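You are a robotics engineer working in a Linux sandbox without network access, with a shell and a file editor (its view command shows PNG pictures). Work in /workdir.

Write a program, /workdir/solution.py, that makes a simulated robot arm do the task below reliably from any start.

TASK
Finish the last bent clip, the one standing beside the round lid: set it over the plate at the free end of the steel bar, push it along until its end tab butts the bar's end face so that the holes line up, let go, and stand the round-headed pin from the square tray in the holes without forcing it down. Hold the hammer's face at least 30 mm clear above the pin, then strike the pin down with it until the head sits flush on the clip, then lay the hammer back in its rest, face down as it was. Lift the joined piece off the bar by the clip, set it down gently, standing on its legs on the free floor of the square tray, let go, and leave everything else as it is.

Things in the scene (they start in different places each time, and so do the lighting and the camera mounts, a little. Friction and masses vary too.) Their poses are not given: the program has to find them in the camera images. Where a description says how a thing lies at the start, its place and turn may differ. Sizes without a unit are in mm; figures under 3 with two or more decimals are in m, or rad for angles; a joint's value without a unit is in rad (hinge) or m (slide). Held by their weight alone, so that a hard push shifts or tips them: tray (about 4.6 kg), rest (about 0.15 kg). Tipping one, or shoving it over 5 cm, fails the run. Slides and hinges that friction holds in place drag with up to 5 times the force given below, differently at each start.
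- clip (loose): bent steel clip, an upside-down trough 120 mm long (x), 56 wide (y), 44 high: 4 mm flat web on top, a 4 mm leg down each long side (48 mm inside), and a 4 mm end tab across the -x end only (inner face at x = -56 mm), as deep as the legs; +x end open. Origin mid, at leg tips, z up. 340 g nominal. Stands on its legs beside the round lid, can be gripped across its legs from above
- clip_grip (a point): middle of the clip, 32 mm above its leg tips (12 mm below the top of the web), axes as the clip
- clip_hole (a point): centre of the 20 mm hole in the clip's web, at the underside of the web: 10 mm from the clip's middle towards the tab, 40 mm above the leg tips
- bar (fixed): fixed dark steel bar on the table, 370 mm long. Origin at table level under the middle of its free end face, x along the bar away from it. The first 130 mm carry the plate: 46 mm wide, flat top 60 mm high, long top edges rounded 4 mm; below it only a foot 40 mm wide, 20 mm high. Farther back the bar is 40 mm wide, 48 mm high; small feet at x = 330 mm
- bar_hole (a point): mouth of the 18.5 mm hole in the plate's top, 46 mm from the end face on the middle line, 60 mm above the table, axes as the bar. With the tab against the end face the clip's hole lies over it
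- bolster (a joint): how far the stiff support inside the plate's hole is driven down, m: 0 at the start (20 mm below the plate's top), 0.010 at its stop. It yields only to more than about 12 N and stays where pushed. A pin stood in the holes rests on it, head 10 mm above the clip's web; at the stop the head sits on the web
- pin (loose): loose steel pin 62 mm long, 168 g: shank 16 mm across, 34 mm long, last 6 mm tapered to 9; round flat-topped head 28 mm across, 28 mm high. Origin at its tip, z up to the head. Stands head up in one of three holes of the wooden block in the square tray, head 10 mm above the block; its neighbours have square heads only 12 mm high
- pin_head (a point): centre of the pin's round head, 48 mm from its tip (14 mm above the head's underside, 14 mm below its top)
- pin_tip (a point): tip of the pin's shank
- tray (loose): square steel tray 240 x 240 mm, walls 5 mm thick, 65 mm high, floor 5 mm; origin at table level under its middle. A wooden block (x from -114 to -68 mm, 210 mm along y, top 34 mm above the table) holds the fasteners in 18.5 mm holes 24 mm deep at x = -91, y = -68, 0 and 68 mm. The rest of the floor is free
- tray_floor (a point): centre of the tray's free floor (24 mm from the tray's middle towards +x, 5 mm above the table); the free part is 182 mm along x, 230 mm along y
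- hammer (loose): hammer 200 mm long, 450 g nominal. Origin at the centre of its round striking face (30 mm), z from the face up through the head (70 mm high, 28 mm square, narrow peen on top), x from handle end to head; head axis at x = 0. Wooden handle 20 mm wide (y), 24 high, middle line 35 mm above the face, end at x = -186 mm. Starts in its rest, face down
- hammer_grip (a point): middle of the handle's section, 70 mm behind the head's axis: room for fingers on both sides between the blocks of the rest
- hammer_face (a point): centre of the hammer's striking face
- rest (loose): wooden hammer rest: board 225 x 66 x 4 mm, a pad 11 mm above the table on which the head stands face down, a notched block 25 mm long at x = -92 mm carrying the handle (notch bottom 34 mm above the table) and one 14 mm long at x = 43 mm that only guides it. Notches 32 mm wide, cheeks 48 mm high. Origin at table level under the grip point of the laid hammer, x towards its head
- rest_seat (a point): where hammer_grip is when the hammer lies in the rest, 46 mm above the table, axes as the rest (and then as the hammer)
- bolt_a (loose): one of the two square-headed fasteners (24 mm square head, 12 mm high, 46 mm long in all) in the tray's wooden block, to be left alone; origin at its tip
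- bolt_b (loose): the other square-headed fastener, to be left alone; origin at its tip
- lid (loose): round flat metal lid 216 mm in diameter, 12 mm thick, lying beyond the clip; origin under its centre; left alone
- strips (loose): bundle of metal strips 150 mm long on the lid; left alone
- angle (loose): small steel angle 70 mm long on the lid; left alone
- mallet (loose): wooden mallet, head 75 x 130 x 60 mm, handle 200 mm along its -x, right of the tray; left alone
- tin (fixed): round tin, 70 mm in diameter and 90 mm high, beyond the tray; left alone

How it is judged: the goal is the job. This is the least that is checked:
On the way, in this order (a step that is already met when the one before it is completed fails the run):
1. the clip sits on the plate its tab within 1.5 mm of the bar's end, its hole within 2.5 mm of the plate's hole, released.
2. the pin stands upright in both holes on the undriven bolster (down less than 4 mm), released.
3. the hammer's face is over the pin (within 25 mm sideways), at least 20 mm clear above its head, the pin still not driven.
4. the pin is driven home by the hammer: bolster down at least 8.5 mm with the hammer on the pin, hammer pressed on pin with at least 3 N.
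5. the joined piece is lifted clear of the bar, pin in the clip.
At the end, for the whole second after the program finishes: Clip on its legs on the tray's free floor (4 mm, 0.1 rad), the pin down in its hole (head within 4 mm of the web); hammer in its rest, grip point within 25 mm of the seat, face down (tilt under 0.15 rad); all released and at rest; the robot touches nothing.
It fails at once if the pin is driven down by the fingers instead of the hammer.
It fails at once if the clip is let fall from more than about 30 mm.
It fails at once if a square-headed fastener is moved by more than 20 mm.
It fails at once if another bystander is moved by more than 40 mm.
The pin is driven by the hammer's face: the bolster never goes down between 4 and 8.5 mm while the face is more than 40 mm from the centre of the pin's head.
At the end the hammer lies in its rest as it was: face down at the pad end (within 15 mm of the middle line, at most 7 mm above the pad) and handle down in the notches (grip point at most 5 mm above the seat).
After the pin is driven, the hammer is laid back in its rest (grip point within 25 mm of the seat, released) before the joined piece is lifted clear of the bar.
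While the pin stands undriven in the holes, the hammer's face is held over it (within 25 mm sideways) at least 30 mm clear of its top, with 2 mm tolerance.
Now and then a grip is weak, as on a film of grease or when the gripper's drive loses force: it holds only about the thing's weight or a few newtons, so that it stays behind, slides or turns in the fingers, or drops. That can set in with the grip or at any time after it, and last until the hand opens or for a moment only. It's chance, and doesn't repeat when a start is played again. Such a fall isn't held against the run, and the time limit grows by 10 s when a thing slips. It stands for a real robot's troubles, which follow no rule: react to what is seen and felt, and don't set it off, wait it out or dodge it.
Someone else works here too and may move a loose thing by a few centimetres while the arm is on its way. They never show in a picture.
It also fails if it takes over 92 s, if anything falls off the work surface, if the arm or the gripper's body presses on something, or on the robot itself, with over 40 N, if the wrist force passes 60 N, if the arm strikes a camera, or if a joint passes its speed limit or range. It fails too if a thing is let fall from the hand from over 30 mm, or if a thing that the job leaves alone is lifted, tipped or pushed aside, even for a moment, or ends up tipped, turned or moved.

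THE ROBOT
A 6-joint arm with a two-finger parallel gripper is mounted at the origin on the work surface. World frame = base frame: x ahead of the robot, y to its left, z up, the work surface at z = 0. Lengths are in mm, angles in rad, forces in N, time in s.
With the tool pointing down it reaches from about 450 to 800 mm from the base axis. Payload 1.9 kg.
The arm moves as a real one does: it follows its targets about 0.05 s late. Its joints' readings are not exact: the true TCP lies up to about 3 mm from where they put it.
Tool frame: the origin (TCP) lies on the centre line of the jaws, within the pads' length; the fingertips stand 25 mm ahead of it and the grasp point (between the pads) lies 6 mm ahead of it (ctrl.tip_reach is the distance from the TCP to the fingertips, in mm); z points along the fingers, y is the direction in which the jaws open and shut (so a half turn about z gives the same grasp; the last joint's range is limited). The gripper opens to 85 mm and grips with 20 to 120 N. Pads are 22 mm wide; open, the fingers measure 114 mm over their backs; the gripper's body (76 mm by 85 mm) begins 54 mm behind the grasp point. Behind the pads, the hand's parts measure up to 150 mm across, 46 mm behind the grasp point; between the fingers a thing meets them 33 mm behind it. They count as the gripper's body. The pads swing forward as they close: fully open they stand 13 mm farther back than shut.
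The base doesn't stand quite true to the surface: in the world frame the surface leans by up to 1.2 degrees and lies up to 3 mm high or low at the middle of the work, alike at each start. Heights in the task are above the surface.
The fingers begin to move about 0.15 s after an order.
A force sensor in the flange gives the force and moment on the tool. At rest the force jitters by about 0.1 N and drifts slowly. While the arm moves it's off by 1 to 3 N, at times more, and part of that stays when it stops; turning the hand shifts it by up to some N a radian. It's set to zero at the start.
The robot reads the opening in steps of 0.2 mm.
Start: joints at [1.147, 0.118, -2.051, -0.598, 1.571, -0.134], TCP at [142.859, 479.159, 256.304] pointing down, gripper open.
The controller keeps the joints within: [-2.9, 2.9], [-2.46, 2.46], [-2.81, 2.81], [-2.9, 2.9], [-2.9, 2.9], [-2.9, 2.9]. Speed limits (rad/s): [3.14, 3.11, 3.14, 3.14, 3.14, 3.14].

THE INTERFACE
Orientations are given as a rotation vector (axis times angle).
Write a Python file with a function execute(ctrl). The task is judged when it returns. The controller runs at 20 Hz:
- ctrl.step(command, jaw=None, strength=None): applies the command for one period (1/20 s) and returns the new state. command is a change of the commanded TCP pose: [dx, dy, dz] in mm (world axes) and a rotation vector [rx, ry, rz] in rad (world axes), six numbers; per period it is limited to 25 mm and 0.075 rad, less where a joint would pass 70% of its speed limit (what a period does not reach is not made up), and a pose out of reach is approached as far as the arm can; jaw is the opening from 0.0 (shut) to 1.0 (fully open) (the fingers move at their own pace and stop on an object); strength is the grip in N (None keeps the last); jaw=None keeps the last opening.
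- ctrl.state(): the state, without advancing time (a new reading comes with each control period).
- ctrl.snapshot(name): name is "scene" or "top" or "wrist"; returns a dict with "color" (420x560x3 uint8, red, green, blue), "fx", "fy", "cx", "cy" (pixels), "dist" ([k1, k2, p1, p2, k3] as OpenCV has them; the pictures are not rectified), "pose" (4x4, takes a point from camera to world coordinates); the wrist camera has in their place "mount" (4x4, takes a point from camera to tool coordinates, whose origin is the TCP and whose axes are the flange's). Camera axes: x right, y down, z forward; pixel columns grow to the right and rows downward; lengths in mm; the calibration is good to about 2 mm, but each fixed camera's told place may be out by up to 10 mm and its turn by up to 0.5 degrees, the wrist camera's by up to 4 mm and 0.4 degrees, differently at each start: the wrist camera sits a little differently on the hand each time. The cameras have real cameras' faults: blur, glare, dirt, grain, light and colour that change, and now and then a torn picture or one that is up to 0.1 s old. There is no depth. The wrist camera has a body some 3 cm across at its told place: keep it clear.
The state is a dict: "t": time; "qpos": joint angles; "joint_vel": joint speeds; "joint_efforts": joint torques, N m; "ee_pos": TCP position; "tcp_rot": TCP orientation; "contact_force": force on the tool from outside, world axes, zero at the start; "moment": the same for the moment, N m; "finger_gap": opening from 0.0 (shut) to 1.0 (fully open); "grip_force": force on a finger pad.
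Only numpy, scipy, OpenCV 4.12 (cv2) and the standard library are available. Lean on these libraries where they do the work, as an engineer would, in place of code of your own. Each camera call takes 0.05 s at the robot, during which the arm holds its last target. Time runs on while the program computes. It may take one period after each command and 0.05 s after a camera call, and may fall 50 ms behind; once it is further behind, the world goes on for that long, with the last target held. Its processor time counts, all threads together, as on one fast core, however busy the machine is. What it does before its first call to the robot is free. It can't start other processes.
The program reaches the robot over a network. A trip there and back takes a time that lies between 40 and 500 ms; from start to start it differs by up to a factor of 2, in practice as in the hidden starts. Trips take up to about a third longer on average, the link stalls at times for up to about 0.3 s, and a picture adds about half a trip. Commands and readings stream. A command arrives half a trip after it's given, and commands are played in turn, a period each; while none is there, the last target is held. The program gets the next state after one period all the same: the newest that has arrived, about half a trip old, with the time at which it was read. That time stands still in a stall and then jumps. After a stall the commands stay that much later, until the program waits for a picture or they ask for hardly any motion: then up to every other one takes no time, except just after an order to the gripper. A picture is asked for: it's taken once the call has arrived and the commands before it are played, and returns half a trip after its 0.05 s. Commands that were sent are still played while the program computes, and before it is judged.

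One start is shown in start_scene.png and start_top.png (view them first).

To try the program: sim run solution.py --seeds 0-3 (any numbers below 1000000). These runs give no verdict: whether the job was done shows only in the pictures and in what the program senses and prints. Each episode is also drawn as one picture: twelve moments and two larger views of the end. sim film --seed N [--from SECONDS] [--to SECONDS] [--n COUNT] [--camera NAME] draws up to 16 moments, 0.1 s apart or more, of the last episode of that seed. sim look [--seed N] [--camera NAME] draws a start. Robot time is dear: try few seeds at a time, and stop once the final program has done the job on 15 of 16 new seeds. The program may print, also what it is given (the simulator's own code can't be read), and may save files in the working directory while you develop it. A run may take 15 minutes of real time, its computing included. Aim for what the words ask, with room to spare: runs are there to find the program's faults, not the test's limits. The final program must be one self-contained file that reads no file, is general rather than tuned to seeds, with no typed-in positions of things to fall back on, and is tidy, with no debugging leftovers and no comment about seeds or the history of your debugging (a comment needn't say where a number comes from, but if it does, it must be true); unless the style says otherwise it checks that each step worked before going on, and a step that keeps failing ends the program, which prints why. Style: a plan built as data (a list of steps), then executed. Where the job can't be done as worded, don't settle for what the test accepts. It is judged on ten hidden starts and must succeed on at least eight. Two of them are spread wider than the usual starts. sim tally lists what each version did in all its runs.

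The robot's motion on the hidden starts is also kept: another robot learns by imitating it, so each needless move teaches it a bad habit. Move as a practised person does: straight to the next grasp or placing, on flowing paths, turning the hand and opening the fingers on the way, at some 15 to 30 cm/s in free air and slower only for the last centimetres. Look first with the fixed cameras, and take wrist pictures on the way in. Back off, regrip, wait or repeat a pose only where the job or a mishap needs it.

View /workdir/start_scene.png

View /workdir/start_top.png

```bash
cd /workdir; ls -la; sim --help; sim run --help; sim look --help; sim film --help; nproc; python3 -V; python3 -c "import matplotlib; print(matplotlib.__version__)"; pip list 2>/dev/null
```

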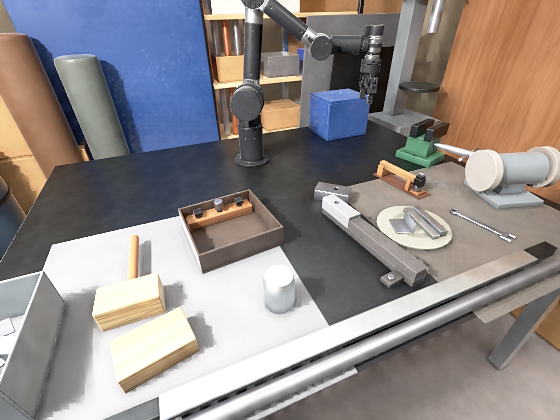

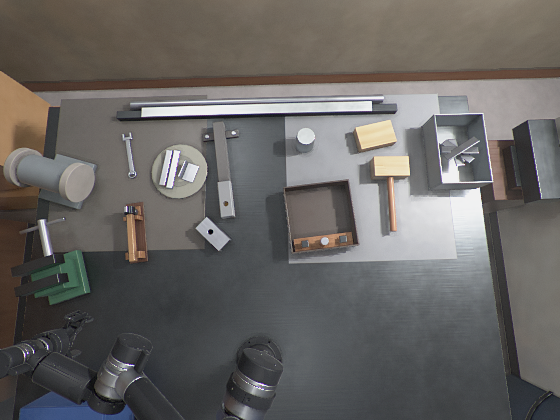

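```text
total 628
drwxr-xr-x  3 agent agent   4096 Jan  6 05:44 .
drwxr-xr-x 23 root  root    4096 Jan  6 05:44 ..
drwxr-xr-x  2 agent agent   4096 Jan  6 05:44 pics
-rw-r--r--  1 agent agent 304174 Jan  1  1970 start_scene.png
-rw-r--r--  1 agent agent 321312 Jan  1  1970 start_top.png
usage: sim [-h] {run,look,film,tally} ...

positional arguments:
  {run,look,film,tally}

options:
  -h, --help            show this help message and exit
usage: sim run [-h] [--seeds SEEDS] [--film] program

positional arguments:
  program

options:
  -h, --help     show this help message and exit
  --seeds SEEDS
  --film
usage: sim look [-h] [--seed SEED] [--camera CAMERA]

options:
  -h, --help       show this help message and exit
  --seed SEED
  --camera CAMERA
usage: sim film [-h] [--seed SEED] [--from START] [--to STOP] [--n N]
                [--camera CAMERA]

options:
  -h, --help       show this help message and exit
  --seed SEED
  --from START
  --to STOP
  --n N
  --camera CAMERA
4
Python 3.13.15
Traceback (most recent call last):
  File "<string>", line 1, in <module>
    import matplotlib; print(matplotlib.__version__)
    ^^^^^^^^^^^^^^^^^
ModuleNotFoundError: No module named 'matplotlib'
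```

```bash
cd /workdir; for s in 0 1 2; do for c in scene top wrist; do sim look --seed $s --camera $c; done; done; ls pics; sim tally
```

```text
picture: /workdir/pics/look_1.png
picture: /workdir/pics/look_2.png
picture: /workdir/pics/look_3.png
picture: /workdir/pics/look_4.png
picture: /workdir/pics/look_5.png
picture: /workdir/pics/look_6.png
picture: /workdir/pics/look_7.png
picture: /workdir/pics/look_8.png
picture: /workdir/pics/look_9.png
look_1.png
look_2.png
look_3.png
look_4.png
look_5.png
look_6.png
look_7.png
look_8.png
look_9.png
no runs yet
```

```bash
cd /workdir; python3 -c "
import cv2,numpy as np
I=[cv2.imread(f'pics/look_{i}.png') for i in range(1,10)]
print([i.shape for i in I])
cv2.imwrite('m.png',np.vstack([np.hstack(I[k*3:k*3+3]) for k in range(3)]))
a=cv2.imread('start_top.png')[90:290,100:400]
cv2.imwrite('m2.png',cv2.resize(a,None,fx=5,fy=5,interpolation=cv2.INTER_CUBIC))
"
```

View /workdir/m.png

View /workdir/m2.png

```text
[(420, 560, 3), (420, 560, 3), (420, 560, 3), (420, 560, 3), (420, 560, 3), (420, 560, 3), (420, 560, 3), (420, 560, 3), (420, 560, 3)]
```

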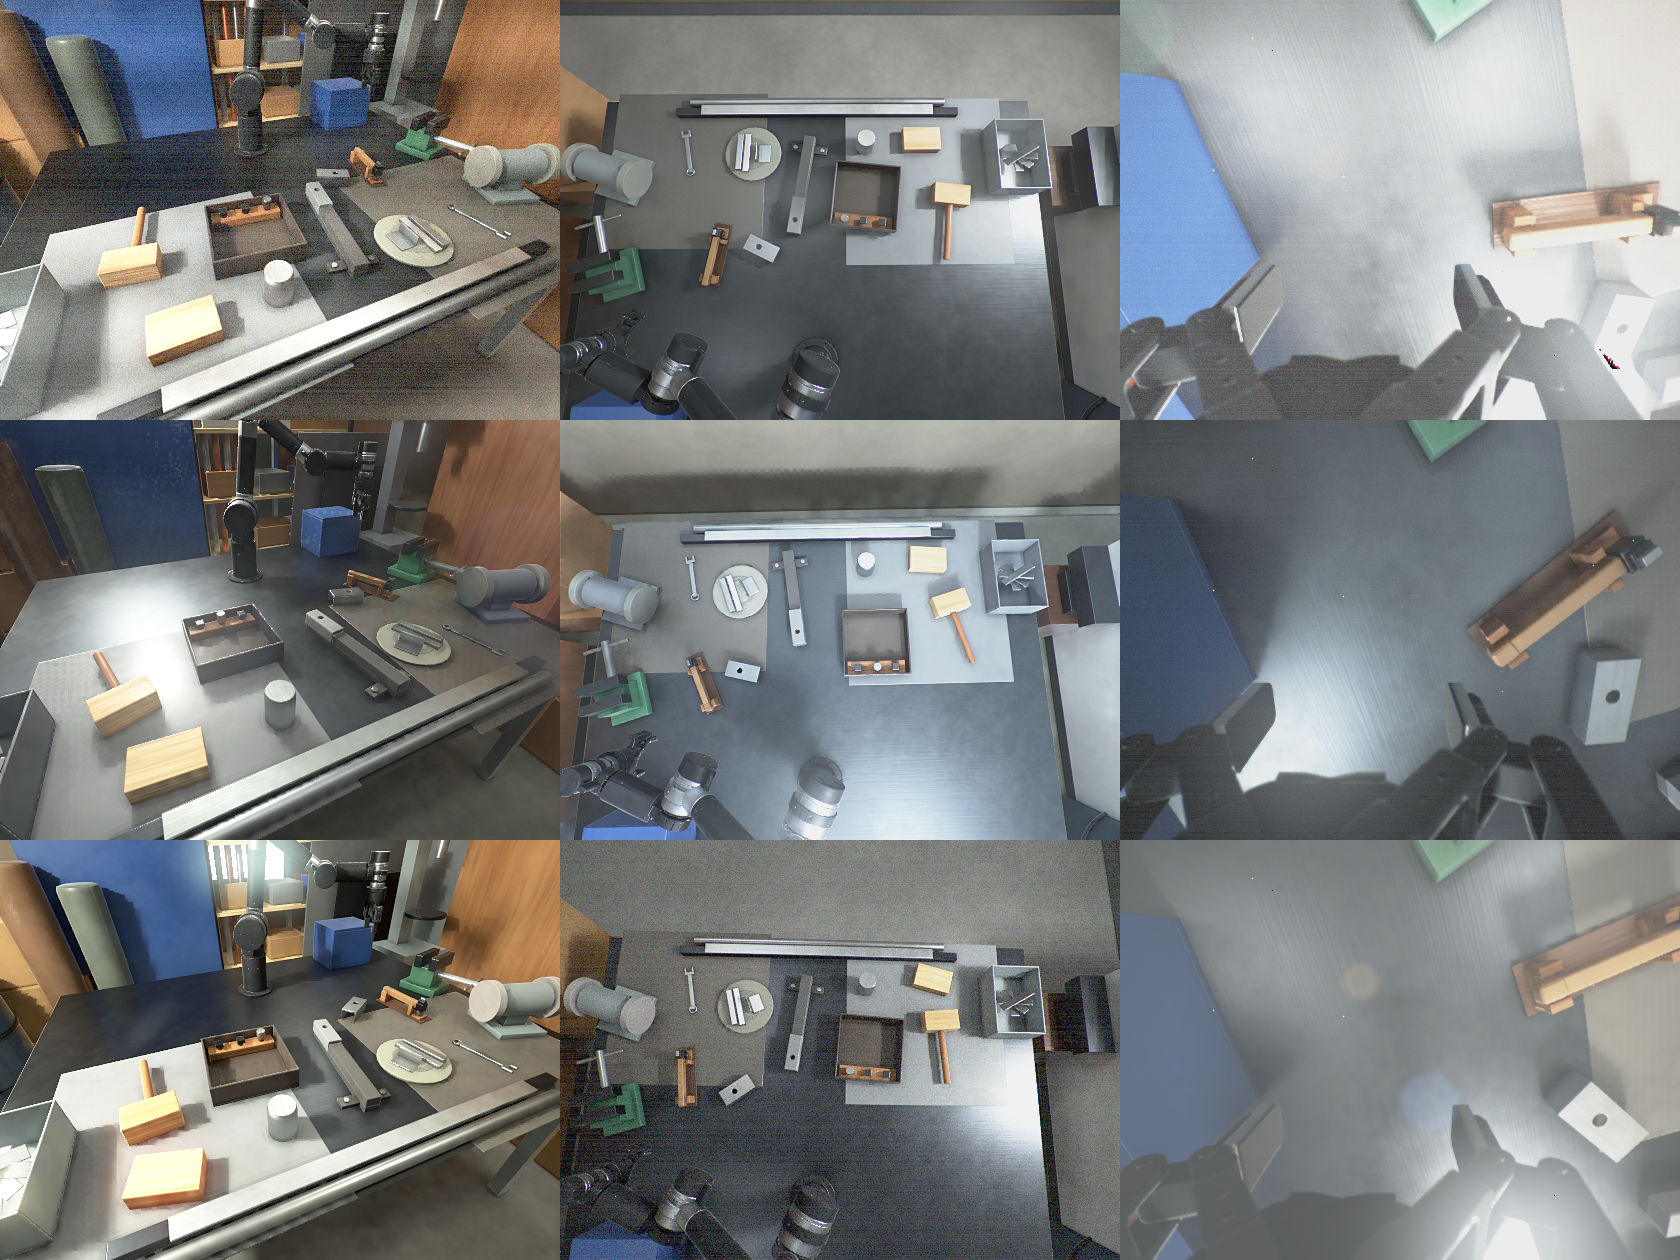

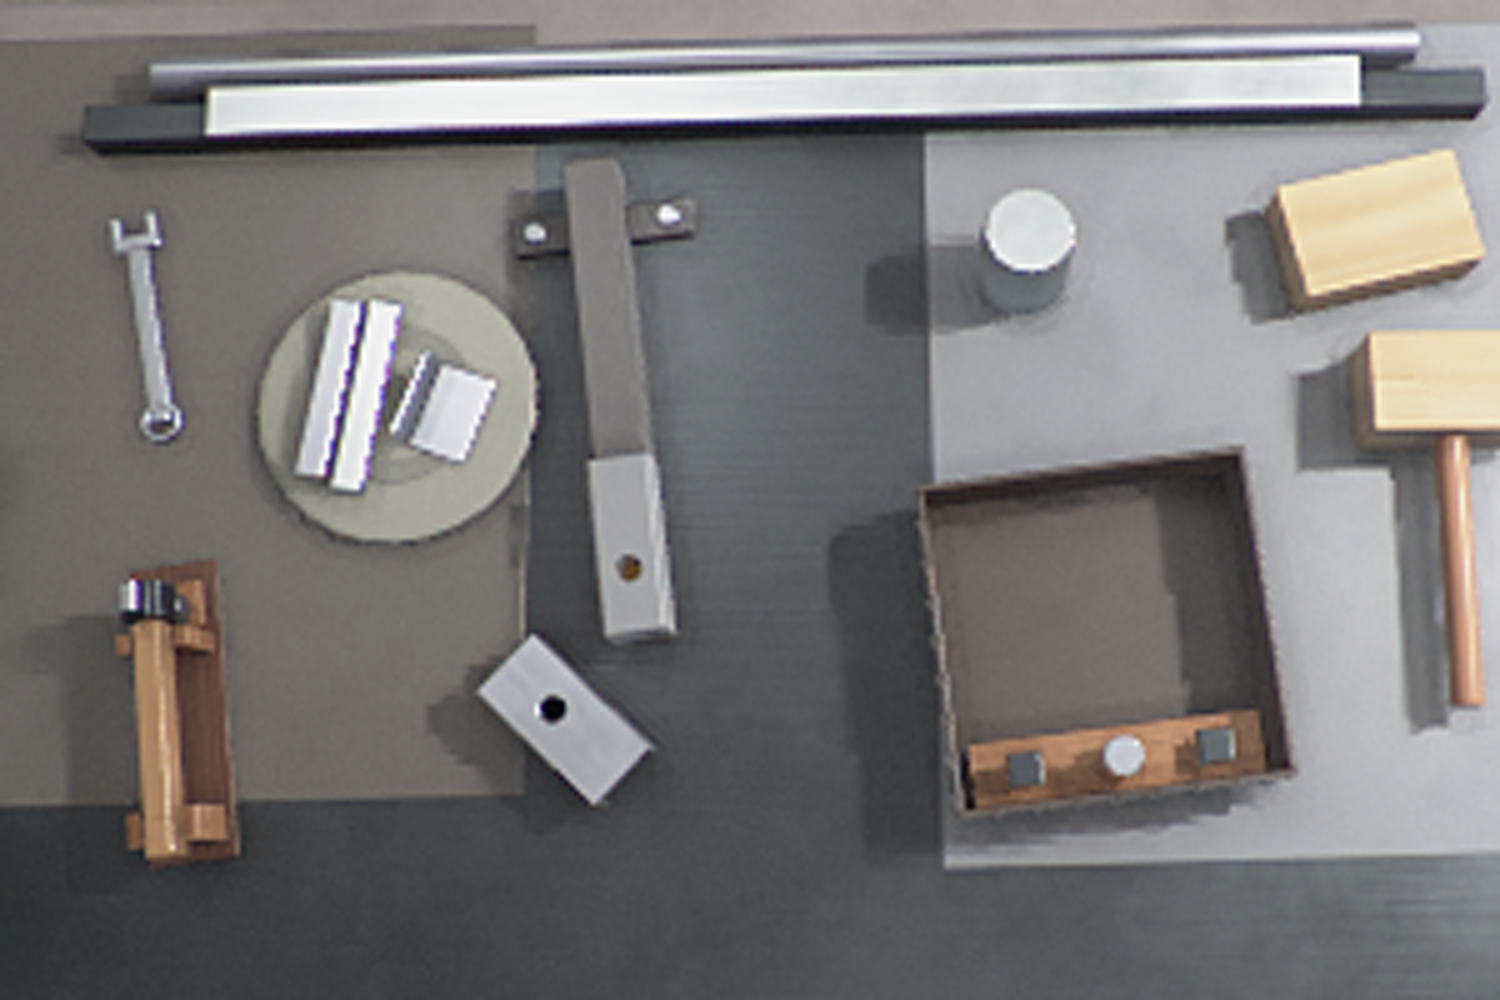

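```bash
cd /workdir; mkdir -p data dev; cat > dev/probe0.py <<'E'
import numpy as np, pickle, time, os
def execute(ctrl):
    print([a for a in dir(ctrl) if not a.startswith('_')], ctrl.tip_reach)
    s=ctrl.state(); print(s)
    out={'s':s,'snaps':[]}
    for n in ['top','scene','wrist','top']:
        p=ctrl.snapshot(n); out['snaps'].append((n,p)); print(n,ctrl.state()['t'],{k:(np.round(v,3).tolist()) for k,v in p.items() if k!='color'})
    ts=[]
    for i in range(4):
        ts.append(ctrl.step(np.zeros(6))['t'])
    print(ts)
    pickle.dump(out,open('data/p0_%d.pkl'%(time.time()*1000),'wb'))
E
time sim run dev/probe0.py --seeds 0-1; ls data pics
```

```text
seed 0: ran (2.17 s)
  peaks (forces smoothed over 0.04 s; joint_speed as a share of its limit): {'wrist_N': 0.02, 'joint_speed': 0.0}
  printed:
    ['IKError', 'snapshot', 'state', 'step', 'tip_reach'] 25.0
    {'t': 0.0, 'qpos': array([ 1.14698459,  0.11819943, -2.05136244, -0.59755576,  1.57079884,
           -0.13403576]), 'joint_vel': array([ 0.00072079, -0.00042668, -0.00158947, -0.0015277 , -0.00109489,
            0.0002375 ]), 'joint_efforts': array([ 4.18627902e-02, -2.53674204e+01,  1.50868643e+01, -4.38547019e+00,
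            1.87051380e-03,  2.90099621e-03]), 'ee_pos': array([142.77645991, 478.9568933 , 255.79498031]), 'tcp_rot': array([ 2.51843152e+00,  1.87708047e+00, -1.66336458e-03]), 'contact_force': array([0., 0., 0.]), 'moment': array([-5.58619361e-05, -7.85995288e-04,  4.75456724e-04]), 'grip_force': 0.0, 'finger_gap': 0.9989929742388759}
    top 0.1083 {'fx': 320.556, 'fy': 320.652, 'cx': 281.67, 'cy': 203.839, 'dist': [-0.033, 0.037, -0.0, -0.0, -0.013], 'pose': [[-0.01, -0.983, 0.182, 342.806], [-1.0, 0.011, 0.002, -98.421], [-0.004, -0.182, -0.983, 1190.533], [0.0, 0.0, 0.0, 1.0]]}
    scene 0.2667 {'fx': 287.7, 'fy': 287.7, 'cx': 279.5, 'cy': 209.5, 'dist': [-0.008, 0.01, 0.0, 0.0, 0.0], 'pose': [[0.384, 0.556, -0.737, 1172.875], [0.923, -0.22, 0.315, -353.291], [0.012, -0.802, -0.598, 581.257], [0.0, 0.0, 0.0, 1.0]]}
    wrist 0.4333 {'fx': 292.017, 'fy': 296.158, 'cx': 279.5, 'cy': 209.5, 'dist': [-0.043, -0.001, 0.0, 0.0, 0.0], 'mount': [[-0.0, -0.959, -0.282, 70.199], [1.0, -0.0, -0.001, 18.07], [0.001, -0.282, 0.959, -116.818], [0.0, 0.0, 0.0, 1.0]]}
    top 0.575 {'fx': 320.556, 'fy': 320.652, 'cx': 281.67, 'cy': 203.839, 'dist': [-0.033, 0.037, -0.0, -0.0, -0.013], 'pose': [[-0.01, -0.983, 0.182, 342.806], [-1.0, 0.011, 0.002, -98.421], [-0.004, -0.182, -0.983, 1190.533], [0.0, 0.0, 0.0, 1.0]]}
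    [0.6333, 0.6917, 0.7167, 0.7833]
seed 1: ran (2.11 s)
  peaks (forces smoothed over 0.04 s; joint_speed as a share of its limit): {'wrist_N': 0.02, 'joint_speed': 0.0}
  printed:
    ['IKError', 'snapshot', 'state', 'step', 'tip_reach'] 25.0
    {'t': 0.0, 'qpos': array([ 1.14700117,  0.11821462, -2.05138556, -0.59757226,  1.57080352,
           -0.1339919 ]), 'joint_vel': array([-0.0003585 ,  0.00033414, -0.00135928, -0.00094309,  0.00190843,
            0.00159931]), 'joint_efforts': array([ 4.34109421e-02, -2.53767820e+01,  1.50903977e+01, -4.38440997e+00,
            9.75955146e-03,  6.69354502e-03]), 'ee_pos': array([142.76552701, 478.95488873, 255.78050042]), 'tcp_rot': array([ 2.51845188e+00,  1.87704221e+00, -1.69685644e-03]), 'contact_force': array([0., 0., 0.]), 'moment': array([0.00911013, 0.00607307, 0.0034328 ]), 'grip_force': 0.0, 'finger_gap': 0.9989929742388759}
    top 0.1083 {'fx': 320.556, 'fy': 320.652, 'cx': 281.67, 'cy': 203.839, 'dist': [-0.033, 0.037, -0.0, -0.0, -0.013], 'pose': [[-0.02, -0.982, 0.19, 320.305], [-1.0, 0.022, 0.009, -86.44], [-0.013, -0.19, -0.982, 1208.425], [0.0, 0.0, 0.0, 1.0]]}
    scene 0.2583 {'fx': 287.7, 'fy': 287.7, 'cx': 279.5, 'cy': 209.5, 'dist': [-0.008, 0.01, 0.0, 0.0, 0.0], 'pose': [[0.415, 0.521, -0.746, 1177.511], [0.91, -0.223, 0.351, -373.295], [0.016, -0.824, -0.567, 538.949], [0.0, 0.0, 0.0, 1.0]]}
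    wrist 0.4083 {'fx': 292.017, 'fy': 296.158, 'cx': 279.5, 'cy': 209.5, 'dist': [-0.043, -0.001, 0.0, 0.0, 0.0], 'mount': [[-0.0, -0.959, -0.282, 70.199], [1.0, -0.0, -0.001, 18.066], [0.001, -0.282, 0.959, -116.816], [0.0, 0.0, 0.0, 1.0]]}
    top 0.5417 {'fx': 320.556, 'fy': 320.652, 'cx': 281.67, 'cy': 203.839, 'dist': [-0.033, 0.037, -0.0, -0.0, -0.013], 'pose': [[-0.02, -0.982, 0.19, 320.305], [-1.0, 0.022, 0.009, -86.44], [-0.013, -0.19, -0.982, 1208.425], [0.0, 0.0, 0.0, 1.0]]}
    [0.5917, 0.65, 0.6917, 0.75]
seed 0 drawn, picture: /workdir/pics/film_2_0.png
seed 1 drawn, picture: /workdir/pics/film_2_1.png
2 run
data:
p0_1799214356285.pkl
p0_1799214356444.pkl

pics:
film_2_0.png
film_2_1.png
look_1.png
look_2.png
look_3.png
look_4.png
look_5.png
look_6.png
look_7.png
look_8.png
look_9.png

real	0m8.841s
user	0m0.032s
sys	0m0.012s
```

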